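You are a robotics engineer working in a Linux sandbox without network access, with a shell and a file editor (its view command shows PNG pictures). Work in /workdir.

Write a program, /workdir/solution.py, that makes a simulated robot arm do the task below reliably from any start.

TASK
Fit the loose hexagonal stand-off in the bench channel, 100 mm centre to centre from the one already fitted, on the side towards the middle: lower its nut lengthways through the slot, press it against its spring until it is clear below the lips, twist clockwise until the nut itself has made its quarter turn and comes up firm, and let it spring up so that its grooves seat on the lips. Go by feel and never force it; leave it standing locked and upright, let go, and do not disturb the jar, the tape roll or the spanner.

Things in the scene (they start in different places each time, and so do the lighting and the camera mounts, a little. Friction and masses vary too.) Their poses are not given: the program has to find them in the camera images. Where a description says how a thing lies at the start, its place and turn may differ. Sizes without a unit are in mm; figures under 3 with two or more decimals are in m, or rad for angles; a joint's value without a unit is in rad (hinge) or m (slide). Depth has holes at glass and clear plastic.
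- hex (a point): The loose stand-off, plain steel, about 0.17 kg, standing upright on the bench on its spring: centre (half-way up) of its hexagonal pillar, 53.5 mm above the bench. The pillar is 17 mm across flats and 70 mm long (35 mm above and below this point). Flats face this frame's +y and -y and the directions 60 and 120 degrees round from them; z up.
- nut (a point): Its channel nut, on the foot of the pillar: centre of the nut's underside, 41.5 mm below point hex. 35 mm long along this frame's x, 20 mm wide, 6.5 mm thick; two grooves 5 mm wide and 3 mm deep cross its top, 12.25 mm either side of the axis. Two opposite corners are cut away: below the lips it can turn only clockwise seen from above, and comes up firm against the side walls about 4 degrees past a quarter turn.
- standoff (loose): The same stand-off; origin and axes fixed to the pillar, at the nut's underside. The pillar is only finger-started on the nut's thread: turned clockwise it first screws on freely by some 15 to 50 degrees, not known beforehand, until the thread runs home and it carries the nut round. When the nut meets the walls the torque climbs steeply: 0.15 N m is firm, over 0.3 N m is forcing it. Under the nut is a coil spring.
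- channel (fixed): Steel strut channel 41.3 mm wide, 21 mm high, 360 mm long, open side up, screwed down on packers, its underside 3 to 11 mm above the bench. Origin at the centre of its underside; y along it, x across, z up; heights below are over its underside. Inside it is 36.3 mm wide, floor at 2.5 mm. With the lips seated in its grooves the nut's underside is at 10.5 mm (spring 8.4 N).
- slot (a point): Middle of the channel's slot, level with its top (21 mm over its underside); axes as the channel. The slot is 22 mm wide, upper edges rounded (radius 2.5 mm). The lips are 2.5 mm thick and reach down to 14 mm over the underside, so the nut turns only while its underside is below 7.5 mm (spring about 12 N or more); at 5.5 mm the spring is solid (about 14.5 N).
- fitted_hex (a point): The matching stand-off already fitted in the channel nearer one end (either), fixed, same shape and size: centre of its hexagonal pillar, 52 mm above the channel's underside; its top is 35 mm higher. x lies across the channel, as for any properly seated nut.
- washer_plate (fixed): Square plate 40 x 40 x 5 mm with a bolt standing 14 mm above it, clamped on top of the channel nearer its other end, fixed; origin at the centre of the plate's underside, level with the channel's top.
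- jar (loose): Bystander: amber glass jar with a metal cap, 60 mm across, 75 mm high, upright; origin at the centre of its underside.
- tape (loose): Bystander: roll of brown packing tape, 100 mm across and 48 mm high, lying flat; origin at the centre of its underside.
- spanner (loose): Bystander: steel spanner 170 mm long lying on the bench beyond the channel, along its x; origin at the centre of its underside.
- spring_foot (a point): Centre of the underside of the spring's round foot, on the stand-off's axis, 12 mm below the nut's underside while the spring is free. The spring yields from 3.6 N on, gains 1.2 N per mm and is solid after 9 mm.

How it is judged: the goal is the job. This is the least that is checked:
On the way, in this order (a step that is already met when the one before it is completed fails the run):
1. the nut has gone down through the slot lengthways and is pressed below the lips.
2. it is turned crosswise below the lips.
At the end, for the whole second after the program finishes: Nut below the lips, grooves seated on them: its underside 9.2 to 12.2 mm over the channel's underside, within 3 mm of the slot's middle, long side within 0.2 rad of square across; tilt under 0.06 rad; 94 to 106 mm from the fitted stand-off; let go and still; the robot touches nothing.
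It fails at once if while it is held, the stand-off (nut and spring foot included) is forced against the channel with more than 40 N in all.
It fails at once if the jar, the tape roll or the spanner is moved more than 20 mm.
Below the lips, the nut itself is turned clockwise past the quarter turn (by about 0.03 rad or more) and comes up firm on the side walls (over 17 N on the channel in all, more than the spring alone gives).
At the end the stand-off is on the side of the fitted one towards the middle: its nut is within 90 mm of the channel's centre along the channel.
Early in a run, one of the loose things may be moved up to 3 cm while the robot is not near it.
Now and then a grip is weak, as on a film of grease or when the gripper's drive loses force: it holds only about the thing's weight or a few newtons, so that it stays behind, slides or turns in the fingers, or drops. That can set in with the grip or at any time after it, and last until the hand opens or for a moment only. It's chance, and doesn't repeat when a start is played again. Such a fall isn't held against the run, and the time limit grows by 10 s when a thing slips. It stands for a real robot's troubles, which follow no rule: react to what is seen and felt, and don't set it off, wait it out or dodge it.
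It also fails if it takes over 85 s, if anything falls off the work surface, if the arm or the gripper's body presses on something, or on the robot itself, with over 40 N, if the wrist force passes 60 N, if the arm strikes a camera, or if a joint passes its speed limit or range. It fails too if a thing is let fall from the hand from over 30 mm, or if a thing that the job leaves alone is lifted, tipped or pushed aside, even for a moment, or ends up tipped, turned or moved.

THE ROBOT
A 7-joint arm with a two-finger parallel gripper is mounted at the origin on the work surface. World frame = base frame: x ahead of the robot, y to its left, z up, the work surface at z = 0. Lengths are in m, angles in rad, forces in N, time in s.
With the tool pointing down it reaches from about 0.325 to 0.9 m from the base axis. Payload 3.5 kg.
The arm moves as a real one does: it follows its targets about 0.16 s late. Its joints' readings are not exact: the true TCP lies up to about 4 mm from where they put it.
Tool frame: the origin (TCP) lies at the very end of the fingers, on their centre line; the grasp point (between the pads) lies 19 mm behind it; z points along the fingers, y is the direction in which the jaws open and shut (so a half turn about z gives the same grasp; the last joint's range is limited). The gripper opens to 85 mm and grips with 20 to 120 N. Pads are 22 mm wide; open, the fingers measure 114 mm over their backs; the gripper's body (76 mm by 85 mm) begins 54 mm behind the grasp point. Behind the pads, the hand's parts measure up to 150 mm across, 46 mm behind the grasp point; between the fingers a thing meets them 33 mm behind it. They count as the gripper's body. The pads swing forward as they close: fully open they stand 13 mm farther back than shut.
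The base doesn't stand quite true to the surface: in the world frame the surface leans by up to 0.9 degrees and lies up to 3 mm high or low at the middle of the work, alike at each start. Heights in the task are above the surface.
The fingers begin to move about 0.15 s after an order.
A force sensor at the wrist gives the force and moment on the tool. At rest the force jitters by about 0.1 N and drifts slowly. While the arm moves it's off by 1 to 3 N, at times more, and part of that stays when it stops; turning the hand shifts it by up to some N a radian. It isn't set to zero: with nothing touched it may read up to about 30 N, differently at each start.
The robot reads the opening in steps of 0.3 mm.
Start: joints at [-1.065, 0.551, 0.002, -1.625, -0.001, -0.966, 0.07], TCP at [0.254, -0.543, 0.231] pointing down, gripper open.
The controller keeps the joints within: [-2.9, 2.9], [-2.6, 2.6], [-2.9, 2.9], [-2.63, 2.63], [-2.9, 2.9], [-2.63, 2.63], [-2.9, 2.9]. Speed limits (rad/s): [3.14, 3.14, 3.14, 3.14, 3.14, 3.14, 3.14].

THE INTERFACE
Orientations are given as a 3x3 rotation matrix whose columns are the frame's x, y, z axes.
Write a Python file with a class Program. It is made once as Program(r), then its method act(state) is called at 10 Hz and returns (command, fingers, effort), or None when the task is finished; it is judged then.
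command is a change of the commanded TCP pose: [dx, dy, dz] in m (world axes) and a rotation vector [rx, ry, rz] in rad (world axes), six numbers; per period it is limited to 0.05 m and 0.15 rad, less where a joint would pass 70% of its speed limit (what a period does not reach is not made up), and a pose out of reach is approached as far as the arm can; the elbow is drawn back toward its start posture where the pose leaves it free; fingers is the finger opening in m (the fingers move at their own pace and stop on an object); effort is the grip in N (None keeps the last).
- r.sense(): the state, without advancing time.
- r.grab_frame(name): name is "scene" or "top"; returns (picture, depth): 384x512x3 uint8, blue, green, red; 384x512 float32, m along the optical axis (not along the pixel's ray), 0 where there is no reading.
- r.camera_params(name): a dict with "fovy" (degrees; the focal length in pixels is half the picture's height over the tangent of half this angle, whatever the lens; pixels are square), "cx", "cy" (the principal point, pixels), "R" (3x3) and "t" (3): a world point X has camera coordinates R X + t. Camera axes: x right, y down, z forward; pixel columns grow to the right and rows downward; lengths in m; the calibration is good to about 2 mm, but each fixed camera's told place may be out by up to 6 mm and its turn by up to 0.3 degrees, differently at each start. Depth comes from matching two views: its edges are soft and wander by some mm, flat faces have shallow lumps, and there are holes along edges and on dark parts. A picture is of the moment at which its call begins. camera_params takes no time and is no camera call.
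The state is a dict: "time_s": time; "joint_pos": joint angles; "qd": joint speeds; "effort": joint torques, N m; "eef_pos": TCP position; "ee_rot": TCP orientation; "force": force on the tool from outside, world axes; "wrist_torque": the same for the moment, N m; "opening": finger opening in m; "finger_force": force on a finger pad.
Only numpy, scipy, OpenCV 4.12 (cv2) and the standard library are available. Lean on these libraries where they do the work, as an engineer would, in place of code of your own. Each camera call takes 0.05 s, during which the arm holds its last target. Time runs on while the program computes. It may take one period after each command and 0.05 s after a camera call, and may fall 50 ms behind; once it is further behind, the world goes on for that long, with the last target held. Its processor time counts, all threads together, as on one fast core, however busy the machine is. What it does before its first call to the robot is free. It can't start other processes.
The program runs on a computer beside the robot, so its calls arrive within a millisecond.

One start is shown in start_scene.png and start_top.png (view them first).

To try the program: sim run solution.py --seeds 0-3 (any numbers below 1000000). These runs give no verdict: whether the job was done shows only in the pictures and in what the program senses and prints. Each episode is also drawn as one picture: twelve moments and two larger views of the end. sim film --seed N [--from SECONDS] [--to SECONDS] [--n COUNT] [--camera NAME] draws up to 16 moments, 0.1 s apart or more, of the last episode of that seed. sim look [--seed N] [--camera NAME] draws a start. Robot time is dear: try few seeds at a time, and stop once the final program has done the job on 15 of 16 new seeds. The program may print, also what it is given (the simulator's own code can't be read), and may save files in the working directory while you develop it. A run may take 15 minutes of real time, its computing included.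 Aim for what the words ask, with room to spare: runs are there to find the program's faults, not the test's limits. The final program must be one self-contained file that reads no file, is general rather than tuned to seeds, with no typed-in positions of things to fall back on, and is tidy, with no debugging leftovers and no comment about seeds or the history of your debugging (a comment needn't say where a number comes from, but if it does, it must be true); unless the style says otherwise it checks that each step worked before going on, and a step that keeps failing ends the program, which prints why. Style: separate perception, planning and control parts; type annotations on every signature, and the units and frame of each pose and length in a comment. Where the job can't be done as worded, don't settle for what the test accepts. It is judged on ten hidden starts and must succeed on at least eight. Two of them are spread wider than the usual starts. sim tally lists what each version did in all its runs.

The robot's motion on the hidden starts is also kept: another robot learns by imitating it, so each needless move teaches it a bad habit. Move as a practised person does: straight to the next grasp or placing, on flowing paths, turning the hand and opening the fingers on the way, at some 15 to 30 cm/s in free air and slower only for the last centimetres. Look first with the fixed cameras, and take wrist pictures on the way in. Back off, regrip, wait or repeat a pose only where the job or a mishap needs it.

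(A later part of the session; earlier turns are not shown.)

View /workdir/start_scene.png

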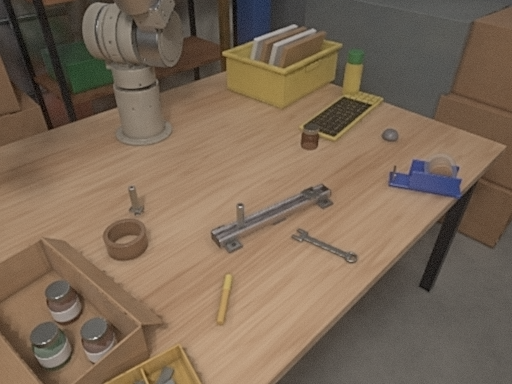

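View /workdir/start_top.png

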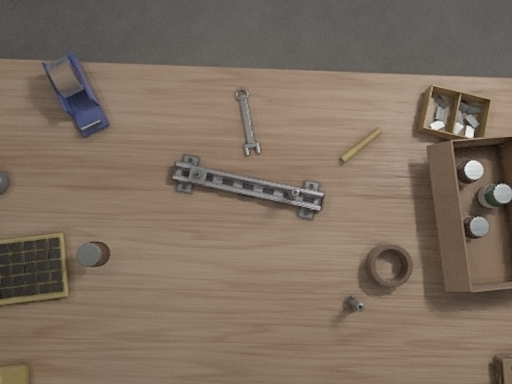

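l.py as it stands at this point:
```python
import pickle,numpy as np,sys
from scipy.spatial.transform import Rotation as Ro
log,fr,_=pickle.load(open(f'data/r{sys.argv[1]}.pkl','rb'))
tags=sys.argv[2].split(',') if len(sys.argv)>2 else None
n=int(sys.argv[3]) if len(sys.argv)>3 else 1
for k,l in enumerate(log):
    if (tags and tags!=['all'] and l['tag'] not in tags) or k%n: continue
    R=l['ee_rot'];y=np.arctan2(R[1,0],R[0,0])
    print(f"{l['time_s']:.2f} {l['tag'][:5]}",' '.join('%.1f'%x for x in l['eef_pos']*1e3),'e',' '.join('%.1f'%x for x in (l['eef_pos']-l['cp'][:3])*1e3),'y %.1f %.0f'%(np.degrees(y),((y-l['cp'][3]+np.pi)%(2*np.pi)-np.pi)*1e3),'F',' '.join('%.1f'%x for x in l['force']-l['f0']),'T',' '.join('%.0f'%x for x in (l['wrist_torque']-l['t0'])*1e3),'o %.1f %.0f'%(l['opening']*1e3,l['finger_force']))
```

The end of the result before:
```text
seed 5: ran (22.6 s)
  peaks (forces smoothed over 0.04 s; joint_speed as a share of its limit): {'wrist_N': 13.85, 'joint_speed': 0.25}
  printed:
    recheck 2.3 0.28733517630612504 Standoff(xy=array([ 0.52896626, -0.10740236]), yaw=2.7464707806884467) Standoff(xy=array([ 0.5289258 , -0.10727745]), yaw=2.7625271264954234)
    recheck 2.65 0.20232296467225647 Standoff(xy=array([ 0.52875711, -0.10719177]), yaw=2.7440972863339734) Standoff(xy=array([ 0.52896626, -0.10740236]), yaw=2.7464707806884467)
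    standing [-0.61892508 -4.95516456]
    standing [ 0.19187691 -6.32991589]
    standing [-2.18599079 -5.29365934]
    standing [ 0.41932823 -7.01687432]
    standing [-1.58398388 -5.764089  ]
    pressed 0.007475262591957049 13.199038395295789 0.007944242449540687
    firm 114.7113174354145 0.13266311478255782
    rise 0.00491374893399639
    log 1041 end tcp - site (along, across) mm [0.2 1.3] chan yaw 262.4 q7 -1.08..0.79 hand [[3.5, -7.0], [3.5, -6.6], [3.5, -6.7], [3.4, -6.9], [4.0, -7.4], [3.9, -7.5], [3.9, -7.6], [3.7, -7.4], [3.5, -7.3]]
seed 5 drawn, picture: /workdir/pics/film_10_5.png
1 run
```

```bash
cd /workdir; python3 l.py 1041
```

View /workdir/pics/film_10_5.png

```text
0.00 surve 253.5 -539.4 224.2 e 0.0 0.0 0.0 y -64.9 -1132 F 1.9 -10.1 -2.0 T -687 -77 -271 o 85.5 0
0.10 surve 253.7 -539.3 224.1 e 0.2 0.1 -0.1 y -64.9 -1132 F 2.3 -10.0 -2.3 T -682 -94 -270 o 85.5 0
0.25 surve 253.6 -539.3 224.1 e 0.2 0.1 -0.1 y -64.9 -1132 F 2.1 -10.5 -2.2 T -695 -92 -277 o 85.5 0
0.40 surve 253.5 -539.4 224.1 e 0.1 0.1 -0.1 y -64.9 -1132 F 2.1 -10.2 -2.1 T -699 -94 -285 o 85.5 0
0.55 surve 253.5 -539.4 224.1 e 0.1 0.0 -0.0 y -64.9 -1132 F 2.0 -9.9 -2.0 T -683 -86 -274 o 85.5 0
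0.70 surve 253.6 -539.4 224.1 e 0.1 0.1 -0.0 y -64.9 -1132 F 2.0 -10.0 -2.1 T -685 -88 -282 o 85.5 0
0.80 surve 253.6 -539.4 224.1 e 0.1 0.1 -0.1 y -64.9 -1132 F 2.2 -10.0 -2.1 T -691 -96 -274 o 85.5 0
0.90 appro 253.5 -539.4 224.1 e 0.1 0.1 -0.1 y -64.9 -1132 F 2.0 -10.2 -2.1 T -692 -86 -276 o 85.5 0
1.00 appro 253.7 -539.5 224.1 e -1.0 -1.9 0.4 y -64.9 -3 F 1.8 -9.9 -1.9 T -692 -86 -278 o 85.5 0
1.10 appro 254.6 -539.6 225.5 e -3.2 -6.9 2.9 y -64.8 -11 F 1.7 -10.6 -1.6 T -716 -80 -286 o 79.8 0
1.20 appro 257.1 -537.0 227.4 e -5.9 -12.5 6.7 y -64.4 -19 F 1.6 -10.1 -1.8 T -716 -82 -286 o 66.2 0
1.30 appro 261.6 -531.1 227.3 e -8.3 -17.3 9.2 y -63.7 -28 F 1.9 -9.7 -1.9 T -705 -84 -275 o 51.6 0
1.40 appro 267.3 -522.1 225.8 e -11.1 -21.6 10.8 y -62.7 -36 F 2.3 -11.3 -2.0 T -715 -76 -271 o 50.1 0
1.50 appro 274.8 -510.4 223.4 e -13.6 -25.5 12.1 y -61.4 -43 F 1.2 -10.9 -1.9 T -711 -51 -243 o 50.1 0
1.60 appro 284.7 -496.0 220.2 e -14.9 -28.6 13.0 y -59.7 -48 F 2.5 -9.5 -2.7 T -696 -91 -258 o 50.1 0
1.70 appro 295.6 -479.6 216.5 e -16.3 -31.4 13.8 y -57.9 -53 F 1.4 -10.0 -2.1 T -691 -66 -228 o 50.1 0
1.80 appro 307.3 -461.5 212.3 e -17.8 -33.9 14.5 y -55.9 -57 F 1.9 -11.1 -2.4 T -687 -93 -235 o 50.1 0
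1.90 appro 320.1 -441.7 207.8 e -19.0 -36.0 15.1 y -53.8 -61 F 2.2 -10.3 -2.0 T -697 -82 -206 o 50.1 0
2.00 appro 333.7 -420.6 203.0 e -19.9 -37.7 15.6 y -51.5 -64 F 2.3 -10.3 -1.2 T -687 -84 -201 o 50.1 0
2.10 appro 348.0 -398.5 197.9 e -20.6 -39.0 16.0 y -49.0 -67 F 2.9 -10.8 -1.1 T -698 -71 -176 o 50.1 0
2.20 appro 362.8 -375.5 192.6 e -21.1 -39.9 16.3 y -46.5 -68 F 1.6 -9.6 -2.2 T -690 -87 -167 o 50.1 0
2.30 appro 377.9 -352.1 187.1 e -21.3 -40.3 16.4 y -43.9 -69 F 1.9 -10.9 -2.0 T -688 -104 -143 o 50.1 0
2.45 appro 397.6 -321.1 180.5 e -16.8 -33.2 15.4 y -40.6 -55 F 1.8 -11.1 -1.4 T -695 -110 -130 o 50.1 0
2.55 appro 409.4 -303.0 176.4 e -20.1 -38.5 16.7 y -38.6 -64 F 2.0 -10.9 -2.0 T -728 -72 -107 o 50.1 0
2.65 appro 423.8 -280.6 171.1 e -20.2 -38.9 16.8 y -36.2 -64 F 1.8 -10.3 -1.1 T -716 -101 -92 o 50.1 0
2.80 appro 442.5 -250.8 164.1 e -15.5 -31.0 15.0 y -33.0 -49 F 2.4 -10.1 -1.9 T -694 -104 -77 o 50.1 0
2.90 appro 453.3 -234.1 160.1 e -17.9 -34.9 15.9 y -31.2 -56 F 2.6 -10.8 -2.2 T -713 -109 -61 o 50.1 0
3.00 appro 465.5 -213.7 155.2 e -17.9 -33.7 15.4 y -29.1 -53 F 2.1 -11.5 -1.7 T -697 -102 -43 o 50.1 0
3.10 appro 477.8 -194.0 150.4 e -16.8 -31.5 14.7 y -27.0 -49 F 1.6 -10.2 -1.7 T -686 -112 -19 o 50.1 0
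3.20 appro 489.5 -175.6 146.1 e -15.1 -28.7 14.0 y -25.2 -44 F 3.0 -10.8 -0.8 T -685 -143 -11 o 50.1 0
3.35 appro 502.8 -154.0 140.8 e -9.9 -21.1 11.9 y -23.0 -29 F 2.4 -9.7 -1.7 T -678 -126 14 o 50.1 0
3.50 appro 511.8 -139.9 137.0 e -7.1 -19.3 13.0 y -21.6 -24 F 1.7 -10.5 -2.5 T -696 -137 17 o 50.1 0
3.65 appro 518.6 -127.0 132.0 e -4.6 -16.3 16.2 y -20.5 -19 F 1.8 -9.5 -2.5 T -687 -128 21 o 50.1 0
3.80 appro 523.3 -116.2 124.0 e -2.3 -12.0 18.6 y -19.6 -11 F 2.1 -10.4 -2.1 T -676 -129 35 o 50.1 0
3.95 appro 526.4 -109.8 114.2 e -0.1 -8.0 20.1 y -19.1 -5 F 1.4 -9.9 -1.8 T -678 -96 50 o 50.1 0
4.05 appro 528.0 -107.9 106.3 e 1.6 -6.0 23.7 y -18.9 -1 F 2.8 -10.6 -1.0 T -685 -142 28 o 50.1 0
4.15 appro 527.6 -106.6 95.4 e 1.2 -4.8 23.6 y -18.8 -1 F 1.6 -10.4 -2.2 T -700 -136 33 o 50.1 0
4.25 appro 527.2 -106.2 84.1 e 0.7 -4.4 21.5 y -18.8 -1 F 2.4 -9.8 -1.7 T -698 -127 45 o 50.1 0
4.35 appro 527.0 -106.0 74.3 e 0.6 -4.2 18.0 y -18.8 -1 F 2.5 -10.0 -1.6 T -689 -130 40 o 50.1 0
4.45 take 526.9 -105.9 66.9 e 0.5 -4.1 13.0 y -18.8 -1 F 2.3 -9.6 -1.9 T -684 -136 30 o 50.1 0
4.55 take 526.9 -105.9 62.9 e 0.4 -4.0 9.0 y -18.8 -1 F 1.9 -10.6 -2.2 T -711 -150 32 o 50.1 0
4.65 take 526.5 -105.8 61.6 e 0.1 -4.0 7.7 y -18.8 -1 F 2.1 -10.4 -2.2 T -705 -133 30 o 44.1 0
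4.75 take 527.0 -105.9 61.6 e 0.6 -4.1 7.7 y -18.8 -1 F 2.1 -10.3 -2.0 T -706 -129 35 o 29.4 0
4.85 take 527.6 -105.7 61.7 e 1.1 -3.9 7.8 y -18.8 -1 F 2.0 -9.7 -0.3 T -647 -129 31 o 16.4 78
4.95 carry 527.6 -105.8 61.6 e 1.2 -4.0 7.7 y -18.8 -1 F 1.7 -9.6 -0.0 T -557 -73 42 o 16.1 78
5.05 carry 527.5 -105.8 61.6 e -0.1 0.1 -3.7 y -18.8 0 F 2.1 -10.0 -0.5 T -700 -249 25 o 16.1 78
5.15 carry 526.4 -105.5 63.1 e -1.2 0.3 -11.6 y -18.8 0 F 2.2 -9.7 -4.5 T -667 -102 40 o 16.1 78
5.25 carry 526.3 -105.7 69.3 e -1.3 0.2 -17.5 y -18.8 0 F 1.9 -10.3 -4.3 T -733 -146 43 o 16.1 78
5.35 carry 527.1 -105.2 80.2 e -0.5 0.6 -18.5 y -18.8 1 F 2.3 -9.2 -4.9 T -677 -164 43 o 16.1 78
5.45 carry 527.6 -106.3 92.7 e -0.2 -2.3 -15.4 y -18.8 -13 F 2.0 -10.6 -5.0 T -764 -155 30 o 16.1 78
5.55 carry 528.1 -105.3 103.1 e -0.3 -6.8 -8.7 y -18.2 -43 F 2.8 -10.6 -4.2 T -727 -170 32 o 16.1 78
5.65 carry 528.1 -101.8 109.2 e -1.1 -11.7 -2.7 y -16.6 -79 F 0.7 -11.1 -4.1 T -787 -69 63 o 16.1 78
5.75 carry 529.5 -94.1 111.0 e -0.7 -15.2 -0.9 y -13.5 -108 F 2.4 -9.8 -3.7 T -734 -174 93 o 16.1 78
5.85 carry 529.6 -84.2 111.1 e -2.0 -18.6 -0.9 y -9.4 -136 F 2.6 -11.3 -2.7 T -745 -164 114 o 16.1 78
5.95 carry 530.2 -72.2 111.3 e -2.9 -21.9 -0.8 y -4.3 -160 F 1.1 -10.9 -3.6 T -718 -151 154 o 16.1 78
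6.05 carry 531.7 -58.0 111.4 e -3.0 -24.5 -0.7 y 1.7 -180 F 2.6 -11.6 -4.1 T -732 -194 190 o 16.1 78
6.15 carry 533.3 -42.3 111.6 e -3.2 -26.4 -0.6 y 8.5 -195 F 1.8 -10.3 -4.4 T -716 -172 252 o 16.1 78
6.25 carry 535.0 -25.3 111.7 e -3.3 -27.8 -0.6 y 15.7 -205 F 1.5 -10.7 -4.4 T -717 -179 288 o 16.1 78
6.35 carry 537.0 -7.4 111.8 e -3.1 -28.5 -0.6 y 23.3 -210 F 2.2 -11.4 -4.9 T -707 -183 343 o 16.1 78
6.45 carry 539.2 11.0 111.9 e -2.7 -28.4 -0.5 y 31.1 -211 F 2.1 -11.1 -5.0 T -687 -211 371 o 16.1 78
6.55 carry 540.9 29.3 112.0 e -2.7 -27.8 -0.5 y 38.9 -207 F 2.0 -11.2 -4.9 T -677 -194 408 o 16.1 78
6.65 carry 542.7 47.2 112.0 e -2.6 -26.6 -0.5 y 46.6 -198 F 3.3 -10.1 -3.3 T -676 -209 432 o 16.1 78
6.75 carry 544.2 64.3 112.1 e -2.6 -24.8 -0.6 y 53.9 -184 F 2.5 -12.2 -3.9 T -633 -245 443 o 16.1 78
6.85 carry 545.0 80.0 112.3 e -3.0 -22.5 -0.3 y 60.6 -166 F 2.8 -10.1 -5.3 T -633 -203 452 o 16.1 78
6.95 carry 546.7 94.3 112.6 e -2.5 -19.3 -0.1 y 66.7 -143 F 2.6 -10.1 -5.3 T -609 -237 450 o 16.1 78
7.05 carry 547.9 106.6 112.6 e -2.1 -15.6 1.0 y 71.9 -116 F 2.4 -10.5 -3.9 T -603 -217 453 o 16.1 78
7.20 carry 549.1 119.3 111.5 e -1.4 -8.3 2.9 y 77.2 -64 F 1.5 -10.1 -3.7 T -602 -199 451 o 16.1 78
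7.35 carry 549.3 126.5 108.8 e -1.4 -3.1 4.3 y 80.1 -27 F 2.0 -10.3 -3.8 T -567 -188 454 o 16.1 78
7.50 carry 550.0 128.6 104.7 e -0.5 -1.2 4.7 y 81.3 -5 F 2.8 -10.9 -3.9 T -618 -220 442 o 16.1 78
7.65 carry 549.9 129.3 100.2 e -0.5 -0.6 4.3 y 81.6 -1 F 2.2 -11.0 -4.2 T -626 -212 437 o 16.1 78
7.75 carry 550.1 129.6 97.2 e -0.3 -0.4 4.3 y 81.6 -0 F 2.3 -10.7 -4.2 T -630 -212 444 o 16.1 78
7.85 press 549.9 129.8 94.0 e -0.5 -0.2 2.2 y 81.6 -0 F 0.0 0.0 0.0 T 0 0 0 o 16.1 78
7.95 press 549.9 130.0 91.9 e -0.6 -0.1 1.9 y 81.6 0 F -0.0 0.3 0.2 T 6 9 -10 o 16.1 78
8.05 press 550.1 130.1 90.4 e -0.3 0.1 2.2 y 81.6 0 F 0.2 0.2 0.3 T -1 -11 2 o 16.1 78
8.15 press 550.5 130.1 88.7 e 0.0 0.1 2.4 y 81.6 0 F 0.2 -0.0 0.3 T -8 -79 -7 o 16.1 78
8.25 press 550.5 130.1 86.9 e 0.0 0.1 2.4 y 81.6 0 F 0.3 0.2 0.2 T -9 -68 -2 o 16.1 78
8.35 press 550.4 130.1 85.1 e -0.0 0.1 2.3 y 81.6 0 F 0.4 -0.0 0.2 T -13 -70 1 o 16.1 78
8.45 press 550.2 130.1 83.2 e -0.2 0.1 1.2 y 81.6 0 F 0.3 0.1 -0.2 T 22 21 2 o 16.1 78
8.55 press 549.5 130.0 81.8 e -1.0 -0.1 0.4 y 81.6 -0 F -0.4 0.1 -0.1 T 5 83 2 o 16.1 78
8.65 press 549.9 130.1 81.2 e -0.6 0.0 0.5 y 81.6 0 F -0.1 0.0 0.0 T 2 41 1 o 16.1 78
8.75 press 550.0 130.1 80.5 e -0.4 0.0 0.6 y 81.6 -0 F -0.1 -0.1 0.0 T -6 28 -2 o 16.1 78
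8.85 press 550.0 130.1 79.8 e -0.4 0.0 0.6 y 81.6 -0 F -0.2 -0.2 0.1 T -2 32 2 o 16.1 78
8.95 press 550.3 130.0 79.3 e -0.2 -0.0 0.7 y 81.6 -0 F -0.1 0.0 1.0 T -3 -4 0 o 16.1 78
9.05 press 550.7 130.1 78.7 e 0.3 0.0 0.8 y 81.6 -0 F 0.5 -0.2 1.2 T -19 -131 -12 o 16.1 78
9.15 press 551.1 130.1 78.2 e 0.7 0.1 1.0 y 81.6 0 F 1.6 -0.2 2.4 T -62 -385 -6 o 16.1 78
9.25 press 551.3 130.2 77.4 e 0.9 0.1 1.0 y 81.6 0 F 2.6 -0.3 2.0 T -92 -626 -3 o 16.1 78
9.35 press 551.4 130.2 76.6 e 0.9 0.2 0.9 y 81.6 0 F 3.7 -0.2 1.5 T -103 -864 8 o 16.1 78
9.45 press 551.4 130.2 75.9 e 0.7 0.2 0.8 y 81.6 0 F 3.9 -0.4 1.1 T -95 -1018 15 o 16.1 78
9.55 press 551.4 130.2 75.1 e 0.5 0.2 0.8 y 81.6 0 F 4.4 -0.4 1.2 T -100 -1121 7 o 16.1 78
9.65 press 551.3 130.2 74.4 e 0.4 0.2 0.8 y 81.6 0 F 5.0 -0.5 1.7 T -98 -1212 4 o 16.1 78
9.75 press 551.3 130.1 73.7 e 0.2 0.2 0.7 y 81.6 0 F 4.8 -0.5 1.3 T -95 -1183 8 o 16.1 78
9.85 press 551.4 130.1 73.1 e 0.1 0.1 0.8 y 81.6 0 F 3.9 -0.2 4.9 T -38 -953 5 o 16.1 78
9.95 press 551.4 130.0 72.5 e -0.1 0.1 0.9 y 81.6 0 F 3.9 -0.3 5.2 T -37 -983 4 o 16.1 78
10.05 press 551.4 130.0 71.8 e -0.2 0.1 0.9 y 81.6 -0 F 3.7 -0.2 6.2 T -23 -949 10 o 16.1 79
10.15 press 551.4 129.9 71.0 e -0.3 0.1 0.8 y 81.6 -0 F 3.7 -0.1 6.7 T 5 -899 17 o 16.1 79
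10.25 press 551.4 129.9 70.3 e -0.4 0.1 0.8 y 81.6 -0 F 3.3 -0.3 7.2 T 15 -828 10 o 16.1 79
10.35 press 551.4 129.9 69.6 e -0.5 0.0 0.8 y 81.6 -0 F 2.9 0.1 7.9 T 36 -759 12 o 16.1 79
10.45 press 551.4 129.9 68.9 e -0.6 0.0 0.8 y 81.6 -0 F 2.6 0.2 8.4 T 58 -688 -3 o 16.1 79
10.55 press 551.4 129.9 68.2 e -0.6 0.0 0.9 y 81.6 -0 F 2.3 0.2 9.1 T 72 -630 -6 o 16.1 79
10.65 press 551.4 129.8 67.6 e -0.7 0.0 0.9 y 81.6 -0 F 2.0 0.2 9.5 T 61 -569 -0 o 16.1 79
10.75 press 551.5 129.8 66.9 e -0.8 0.0 0.9 y 81.6 -0 F 2.0 0.1 10.5 T 66 -503 5 o 16.1 79
10.85 press 551.5 129.8 66.3 e -0.8 0.0 0.8 y 81.6 -0 F 1.7 0.2 11.3 T 80 -449 -2 o 16.1 79
10.95 press 551.5 129.8 65.7 e -0.8 -0.0 0.7 y 81.6 -0 F 1.5 0.2 11.8 T 94 -409 1 o 16.1 79
11.05 press 551.5 129.8 65.2 e -0.9 -0.0 0.5 y 81.6 -0 F 1.4 0.1 12.3 T 89 -371 -0 o 16.1 79
11.15 press 551.5 129.8 64.9 e -0.9 -0.0 0.4 y 81.6 -0 F 1.2 0.1 12.3 T 106 -339 3 o 16.1 79
11.25 press 551.5 129.8 64.6 e -0.9 -0.0 0.4 y 81.6 -0 F 1.1 0.2 12.9 T 99 -318 4 o 16.1 80
11.35 press 551.5 129.8 64.4 e -0.9 -0.0 0.3 y 81.6 -0 F 1.2 0.1 13.0 T 112 -307 -12 o 16.1 80
11.45 twist 551.5 129.8 64.2 e -0.9 -0.0 0.3 y 81.6 -0 F 0.9 0.2 13.2 T 110 -264 -8 o 16.1 80
11.55 twist 551.5 129.7 64.1 e -0.9 -0.0 0.2 y 81.5 18 F 0.9 0.1 13.3 T 110 -231 3 o 16.1 80
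11.65 twist 551.6 129.7 64.0 e -0.9 -0.0 0.1 y 80.7 44 F 0.5 0.2 13.9 T 109 -90 14 o 16.1 80
11.75 twist 551.6 129.7 64.0 e -0.9 -0.1 0.0 y 78.9 73 F -0.4 -0.3 13.1 T 81 -75 15 o 16.1 80
11.85 twist 551.6 129.7 64.0 e -0.9 -0.1 0.0 y 76.1 94 F 0.1 -0.3 13.9 T 52 -99 16 o 16.1 80
11.95 twist 551.6 129.7 63.9 e -0.9 -0.1 -0.0 y 72.6 103 F 0.1 -0.2 13.4 T 18 -122 23 o 16.1 80
12.05 twist 551.5 129.7 63.9 e -0.9 -0.1 -0.1 y 68.8 106 F 0.4 -0.0 13.6 T -45 -134 24 o 16.1 80
12.15 twist 551.5 129.7 63.8 e -0.9 -0.1 -0.1 y 64.9 107 F 0.2 -0.5 14.3 T -93 -137 31 o 16.1 80
12.25 twist 551.5 129.7 63.8 e -1.0 -0.1 -0.1 y 60.9 108 F 0.5 -0.4 13.8 T -108 -108 39 o 16.1 79
12.35 twist 551.4 129.7 63.8 e -1.0 -0.1 -0.2 y 56.9 108 F -0.0 -0.1 13.8 T -99 -83 34 o 16.1 79
12.45 twist 551.3 129.7 63.7 e -1.1 -0.1 -0.2 y 52.9 108 F 0.0 -0.7 13.3 T -116 -105 24 o 16.1 79
12.55 twist 551.3 129.7 63.7 e -1.1 -0.0 -0.2 y 48.9 108 F -0.4 -0.7 13.2 T -122 -59 12 o 16.1 79
12.65 twist 551.2 129.8 63.7 e -1.2 -0.0 -0.3 y 44.8 108 F -0.2 -0.8 13.6 T -136 -55 7 o 16.1 80
12.75 twist 551.2 129.8 63.6 e -1.2 -0.0 -0.3 y 40.8 108 F -0.1 -0.1 13.6 T -131 -19 -15 o 16.1 80
12.85 twist 551.2 129.8 63.6 e -1.3 0.0 -0.3 y 36.8 108 F -0.2 -0.3 14.0 T -148 -27 -26 o 16.1 80
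12.95 twist 551.1 129.8 63.6 e -1.3 0.0 -0.3 y 32.8 108 F -0.5 -0.6 13.6 T -151 -14 -30 o 16.1 80
13.05 twist 551.1 129.8 63.6 e -1.3 0.1 -0.3 y 28.8 108 F -0.8 -0.0 13.8 T -145 17 -59 o 16.1 80
13.15 twist 551.1 129.9 63.6 e -1.4 0.1 -0.4 y 24.8 108 F -1.0 0.1 13.5 T -185 19 -63 o 16.1 79
13.25 twist 551.1 129.8 63.6 e -1.3 0.1 -0.4 y 20.8 108 F -0.6 0.1 13.6 T -201 -1 -78 o 16.1 79
13.35 twist 551.1 129.8 63.5 e -1.3 0.0 -0.4 y 16.8 108 F -0.6 -0.0 13.7 T -238 -20 -90 o 16.1 79
13.45 twist 551.2 129.8 63.5 e -1.3 -0.0 -0.4 y 12.8 108 F -0.1 -0.2 13.8 T -270 -49 -116 o 16.1 79
13.55 twist 551.2 129.8 63.5 e -1.2 -0.0 -0.4 y 8.8 108 F -0.6 -0.7 14.2 T -291 -43 -157 o 16.1 79
13.65 twist 551.2 129.8 63.5 e -1.2 -0.0 -0.4 y 4.7 108 F -0.4 -0.6 13.7 T -285 -42 -196 o 16.1 79
13.75 twist 551.2 129.8 63.5 e -1.2 0.0 -0.4 y 0.7 107 F 0.2 -0.8 13.9 T -292 -44 -225 o 16.1 79
13.85 twist 551.2 129.9 63.5 e -1.3 0.1 -0.5 y -3.1 95 F -0.5 -0.4 14.5 T -291 -7 -260 o 16.1 80
13.95 twist 551.1 129.9 63.5 e -1.3 0.1 -0.5 y -6.6 79 F -0.3 -0.3 14.6 T -256 51 -279 o 16.1 80
14.05 twist 551.1 129.9 63.5 e -1.3 0.1 -0.5 y -9.4 65 F -0.4 -0.4 14.1 T -268 23 -293 o 16.1 80
14.15 twist 551.1 129.9 63.5 e -1.3 0.1 -0.5 y -11.7 52 F -0.9 -0.2 14.6 T -260 38 -309 o 16.1 79
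14.25 twist 551.1 129.9 63.5 e -1.3 0.1 -0.5 y -13.6 42 F 0.0 -0.0 14.0 T -221 32 -322 o 16.1 79
14.35 twist 551.2 129.9 63.4 e -1.3 0.2 -0.5 y -15.2 32 F -0.5 -0.2 14.3 T -278 67 -338 o 16.1 80
14.45 twist 551.2 130.0 63.4 e -1.3 0.2 -0.5 y -16.4 26 F -0.5 -0.3 15.0 T -312 41 -338 o 16.1 80
14.55 twist 551.2 130.0 63.5 e -1.3 0.2 -0.5 y -17.4 21 F -0.6 -0.3 15.3 T -288 36 -348 o 16.1 80
14.65 twist 551.2 130.0 63.5 e -1.3 0.2 -0.5 y -18.2 17 F -0.2 -0.1 15.0 T -279 27 -365 o 16.1 80
14.75 twist 551.2 130.0 63.5 e -1.3 0.2 -0.5 y -18.8 16 F -0.5 -0.2 14.9 T -284 33 -351 o 16.1 80
14.85 twist 551.2 130.0 63.5 e -1.3 0.2 -0.5 y -19.4 15 F -0.5 -0.2 15.1 T -263 33 -356 o 16.1 80
14.95 twist 551.1 130.0 63.5 e -1.3 0.2 -0.5 y -20.0 15 F -0.4 -0.2 15.0 T -252 53 -368 o 16.1 80
15.05 twist 551.2 130.0 63.5 e -1.3 0.2 -0.4 y -20.6 15 F -0.6 0.1 15.1 T -248 41 -367 o 16.1 80
15.15 twist 551.2 130.0 63.5 e -1.3 0.2 -0.4 y -21.1 15 F -0.5 0.0 14.9 T -248 44 -362 o 16.1 80
15.25 twist 551.2 130.0 63.5 e -1.3 0.2 -0.4 y -21.7 15 F -1.0 0.0 15.0 T -245 55 -378 o 16.1 80
15.35 twist 551.2 130.0 63.5 e -1.3 0.2 -0.4 y -22.3 15 F -0.5 0.1 14.6 T -243 40 -392 o 16.1 80
15.45 twist 551.1 130.0 63.5 e -1.3 0.2 -0.4 y -22.9 15 F -0.4 0.1 14.8 T -230 40 -393 o 16.1 80
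15.55 twist 551.1 130.0 63.5 e -1.3 0.2 -0.4 y -23.4 15 F -0.5 0.2 14.8 T -227 36 -401 o 16.1 80
15.65 twist 551.1 130.0 63.5 e -1.3 0.2 -0.4 y -24.0 15 F -0.3 -0.0 14.9 T -220 43 -396 o 16.1 80
15.75 twist 551.1 130.0 63.5 e -1.3 0.2 -0.4 y -24.6 15 F -0.6 0.2 14.8 T -212 46 -412 o 16.1 80
15.85 twist 551.1 130.0 63.5 e -1.3 0.2 -0.4 y -25.2 15 F -0.2 0.1 14.9 T -198 39 -415 o 16.1 80
15.95 twist 551.1 130.0 63.5 e -1.3 0.2 -0.4 y -25.7 15 F -0.8 0.4 14.9 T -197 62 -411 o 16.1 80
16.05 twist 551.1 130.0 63.5 e -1.3 0.2 -0.4 y -26.3 15 F -0.6 0.2 14.9 T -206 69 -422 o 16.1 80
16.15 twist 551.1 130.0 63.5 e -1.3 0.2 -0.4 y -26.9 15 F -0.5 -0.2 15.1 T -217 62 -421 o 16.1 80
16.25 twist 551.2 130.0 63.5 e -1.3 0.2 -0.4 y -27.4 15 F -0.4 -0.1 14.7 T -210 44 -402 o 16.1 79
16.35 twist 551.2 130.0 63.5 e -1.2 0.2 -0.4 y -28.0 15 F -0.2 -0.0 15.0 T -214 30 -394 o 16.1 79
16.45 twist 551.2 130.0 63.5 e -1.2 0.2 -0.4 y -28.6 15 F 0.2 0.0 14.8 T -222 22 -394 o 16.1 79
16.55 twist 551.3 130.0 63.6 e -1.2 0.2 -0.4 y -29.1 15 F 0.0 -0.2 14.5 T -228 -3 -404 o 16.1 79
16.65 twist 551.3 129.9 63.6 e -1.1 0.1 -0.4 y -29.7 15 F -0.0 0.2 14.9 T -222 -25 -398 o 16.1 79
16.75 twist 551.3 129.9 63.6 e -1.1 0.1 -0.4 y -30.3 15 F -0.1 -0.0 14.9 T -248 -27 -409 o 16.1 79
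16.85 twist 551.4 129.9 63.6 e -1.0 0.1 -0.4 y -30.9 15 F -0.1 -0.2 14.7 T -256 -26 -400 o 16.1 79
16.95 twist 551.4 129.9 63.6 e -1.0 0.1 -0.4 y -31.4 16 F -0.0 -0.2 14.7 T -258 -44 -382 o 16.1 79
17.05 twist 551.4 129.9 63.6 e -1.0 0.1 -0.4 y -32.0 16 F 0.1 -0.2 14.6 T -274 -39 -353 o 16.1 79
17.15 twist 551.4 129.9 63.6 e -1.0 0.1 -0.4 y -32.5 16 F 0.3 -0.3 14.7 T -275 -36 -332 o 16.1 78
17.25 twist 551.4 129.9 63.6 e -1.0 0.1 -0.4 y -33.1 17 F 0.3 0.1 14.8 T -233 -50 -290 o 16.1 78
17.35 twist 551.4 129.9 63.6 e -1.0 0.1 -0.4 y -33.6 8 F 0.0 0.2 14.7 T -240 -35 -279 o 16.1 78
17.45 twist 551.4 129.9 63.6 e -1.0 0.1 -0.4 y -33.8 4 F -0.1 0.0 14.6 T -270 -33 -260 o 16.1 78
17.55 twist 551.4 129.9 63.6 e -1.0 0.1 -0.3 y -33.9 3 F -0.0 0.1 14.7 T -255 -34 -253 o 16.1 78
17.65 twist 551.4 129.9 63.6 e -1.0 0.1 -0.3 y -33.9 2 F -0.1 0.1 14.3 T -257 -40 -252 o 16.1 78
17.75 twist 551.4 129.9 63.6 e -1.0 0.1 -0.3 y -33.9 2 F 0.1 0.1 14.1 T -247 -32 -241 o 16.1 78
17.85 seat 551.4 129.9 63.6 e -1.0 0.1 -0.3 y -33.9 2 F 0.0 0.1 14.4 T -243 -25 -244 o 16.1 78
17.95 seat 551.4 129.9 63.6 e -1.0 0.1 -0.6 y -33.9 -7 F 0.2 -0.0 14.2 T -246 -43 -265 o 16.1 78
18.05 seat 551.4 129.9 63.6 e -1.0 0.1 -0.9 y -33.5 -21 F 0.6 0.2 13.0 T -283 -115 -316 o 16.1 78
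18.15 seat 551.3 129.9 63.7 e -1.1 0.1 -1.1 y -32.9 -19 F 0.6 -0.3 10.7 T -294 -216 -418 o 16.1 79
18.25 seat 551.2 129.9 63.8 e -1.2 0.1 -1.3 y -32.3 -9 F 0.9 -0.1 8.6 T -273 -289 -485 o 16.1 79
18.35 seat 551.3 129.9 64.1 e -1.2 0.1 -1.3 y -32.0 -4 F 1.0 0.2 9.1 T -248 -286 -481 o 16.1 79
18.45 seat 551.3 129.9 64.4 e -1.2 0.1 -1.3 y -31.8 -2 F 0.9 0.0 9.5 T -266 -286 -467 o 16.1 79
18.55 seat 551.3 129.9 64.7 e -1.2 0.1 -1.4 y -31.8 -1 F 1.2 0.1 8.7 T -270 -298 -464 o 16.1 79
18.65 seat 551.3 129.9 65.0 e -1.2 0.1 -1.4 y -31.8 -1 F 1.0 -0.1 8.5 T -282 -296 -450 o 16.1 79
18.75 seat 551.3 129.9 65.2 e -1.2 0.1 -1.4 y -31.8 -1 F 1.2 -0.1 8.3 T -279 -313 -458 o 16.1 79
18.85 seat 551.2 129.9 65.5 e -1.2 0.1 -1.4 y -31.8 -1 F 1.2 -0.0 8.1 T -289 -330 -463 o 16.1 79
18.95 seat 551.2 129.9 65.8 e -1.2 0.1 -1.5 y -31.8 -1 F 1.2 0.1 8.1 T -289 -352 -457 o 16.1 79
19.05 seat 551.2 129.9 66.0 e -1.2 0.1 -1.5 y -31.8 -1 F 1.2 -0.1 7.7 T -290 -361 -454 o 16.1 79
19.15 seat 551.2 129.9 66.3 e -1.2 0.1 -1.5 y -31.8 -1 F 1.2 -0.0 7.4 T -289 -371 -453 o 16.1 79
19.25 seat 551.2 129.9 66.6 e -1.2 0.1 -1.6 y -31.8 -1 F 1.2 -0.1 6.8 T -288 -366 -458 o 16.1 79
19.35 seat 551.2 129.8 66.8 e -1.2 0.1 -1.6 y -31.8 -1 F 1.5 -0.0 6.5 T -305 -369 -467 o 16.1 79
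19.45 seat 551.2 129.9 67.1 e -1.2 0.1 -1.6 y -31.8 -1 F 1.4 -0.1 6.7 T -311 -375 -459 o 16.1 79
19.55 seat 551.2 129.8 67.4 e -1.2 0.1 -1.7 y -31.8 -1 F 1.6 -0.3 6.4 T -317 -388 -470 o 16.1 79
19.65 seat 551.3 129.8 67.7 e -1.2 0.1 -1.6 y -31.8 -0 F 1.4 -0.1 5.7 T -333 -363 -466 o 16.1 79
19.75 seat 551.3 129.8 68.2 e -1.1 0.0 -1.4 y -31.8 -0 F 1.5 -0.3 4.9 T -324 -304 -469 o 16.1 78
19.85 leave 551.3 129.8 68.5 e -1.2 0.0 -1.4 y -31.8 -0 F 1.2 -0.1 3.0 T -312 -301 -464 o 16.1 78
19.95 leave 551.3 129.8 68.7 e -1.2 0.0 -1.2 y -31.8 -0 F 1.1 -0.3 0.9 T -303 -290 -461 o 16.1 78
20.05 leave 550.9 130.0 68.7 e -1.6 0.2 -1.3 y -31.8 -1 F -0.7 0.8 1.1 T -55 107 -495 o 22.2 0
20.15 leave 551.1 130.0 69.0 e -1.4 0.2 -0.9 y -31.8 -0 F -0.5 0.7 1.4 T -46 103 -497 o 36.9 0
20.25 leave 551.5 129.8 69.3 e -0.9 0.0 -0.7 y -31.8 -0 F -0.4 0.6 1.3 T -67 88 -491 o 49.8 0
20.35 leave 551.7 129.8 69.5 e -0.8 0.0 -4.3 y -31.8 -0 F -0.4 0.4 1.0 T -73 113 -490 o 50.1 0
20.45 leave 551.5 129.6 71.8 e -1.0 -0.1 -12.0 y -31.8 -0 F -0.2 0.8 0.7 T -67 59 -503 o 50.1 0
20.55 leave 550.6 129.4 78.8 e -1.9 -0.4 -18.6 y -31.8 -0 F -0.6 0.8 0.8 T -77 96 -501 o 50.1 0
20.65 leave 551.6 129.8 91.0 e -0.8 0.0 -21.4 y -31.8 -0 F -0.3 -0.2 0.3 T -84 84 -500 o 50.1 0
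20.75 leave 552.4 130.1 105.3 e -0.0 0.3 -20.8 y -31.8 -0 F -0.3 0.1 0.4 T -63 85 -503 o 50.1 0
20.85 leave 552.8 129.9 119.3 e 0.3 0.1 -16.8 y -31.8 -0 F 0.1 0.7 1.7 T -65 88 -502 o 50.1 0
20.95 leave 552.9 129.9 130.5 e 0.5 0.1 -9.4 y -31.8 -0 F 0.0 0.3 2.1 T -82 101 -495 o 50.1 0
21.05 leave 552.8 129.7 136.8 e 0.4 -0.1 -3.1 y -31.8 -0 F -0.3 0.6 2.0 T -94 75 -511 o 50.1 0
21.15 leave 552.2 129.3 138.6 e -0.3 -0.5 -1.3 y -31.8 -1 F -0.0 0.1 1.6 T -93 89 -509 o 50.1 0
21.25 leave 551.7 129.7 138.6 e -0.7 -0.1 -1.3 y -31.7 0 F 0.1 0.5 1.4 T -68 73 -506 o 50.1 0
```

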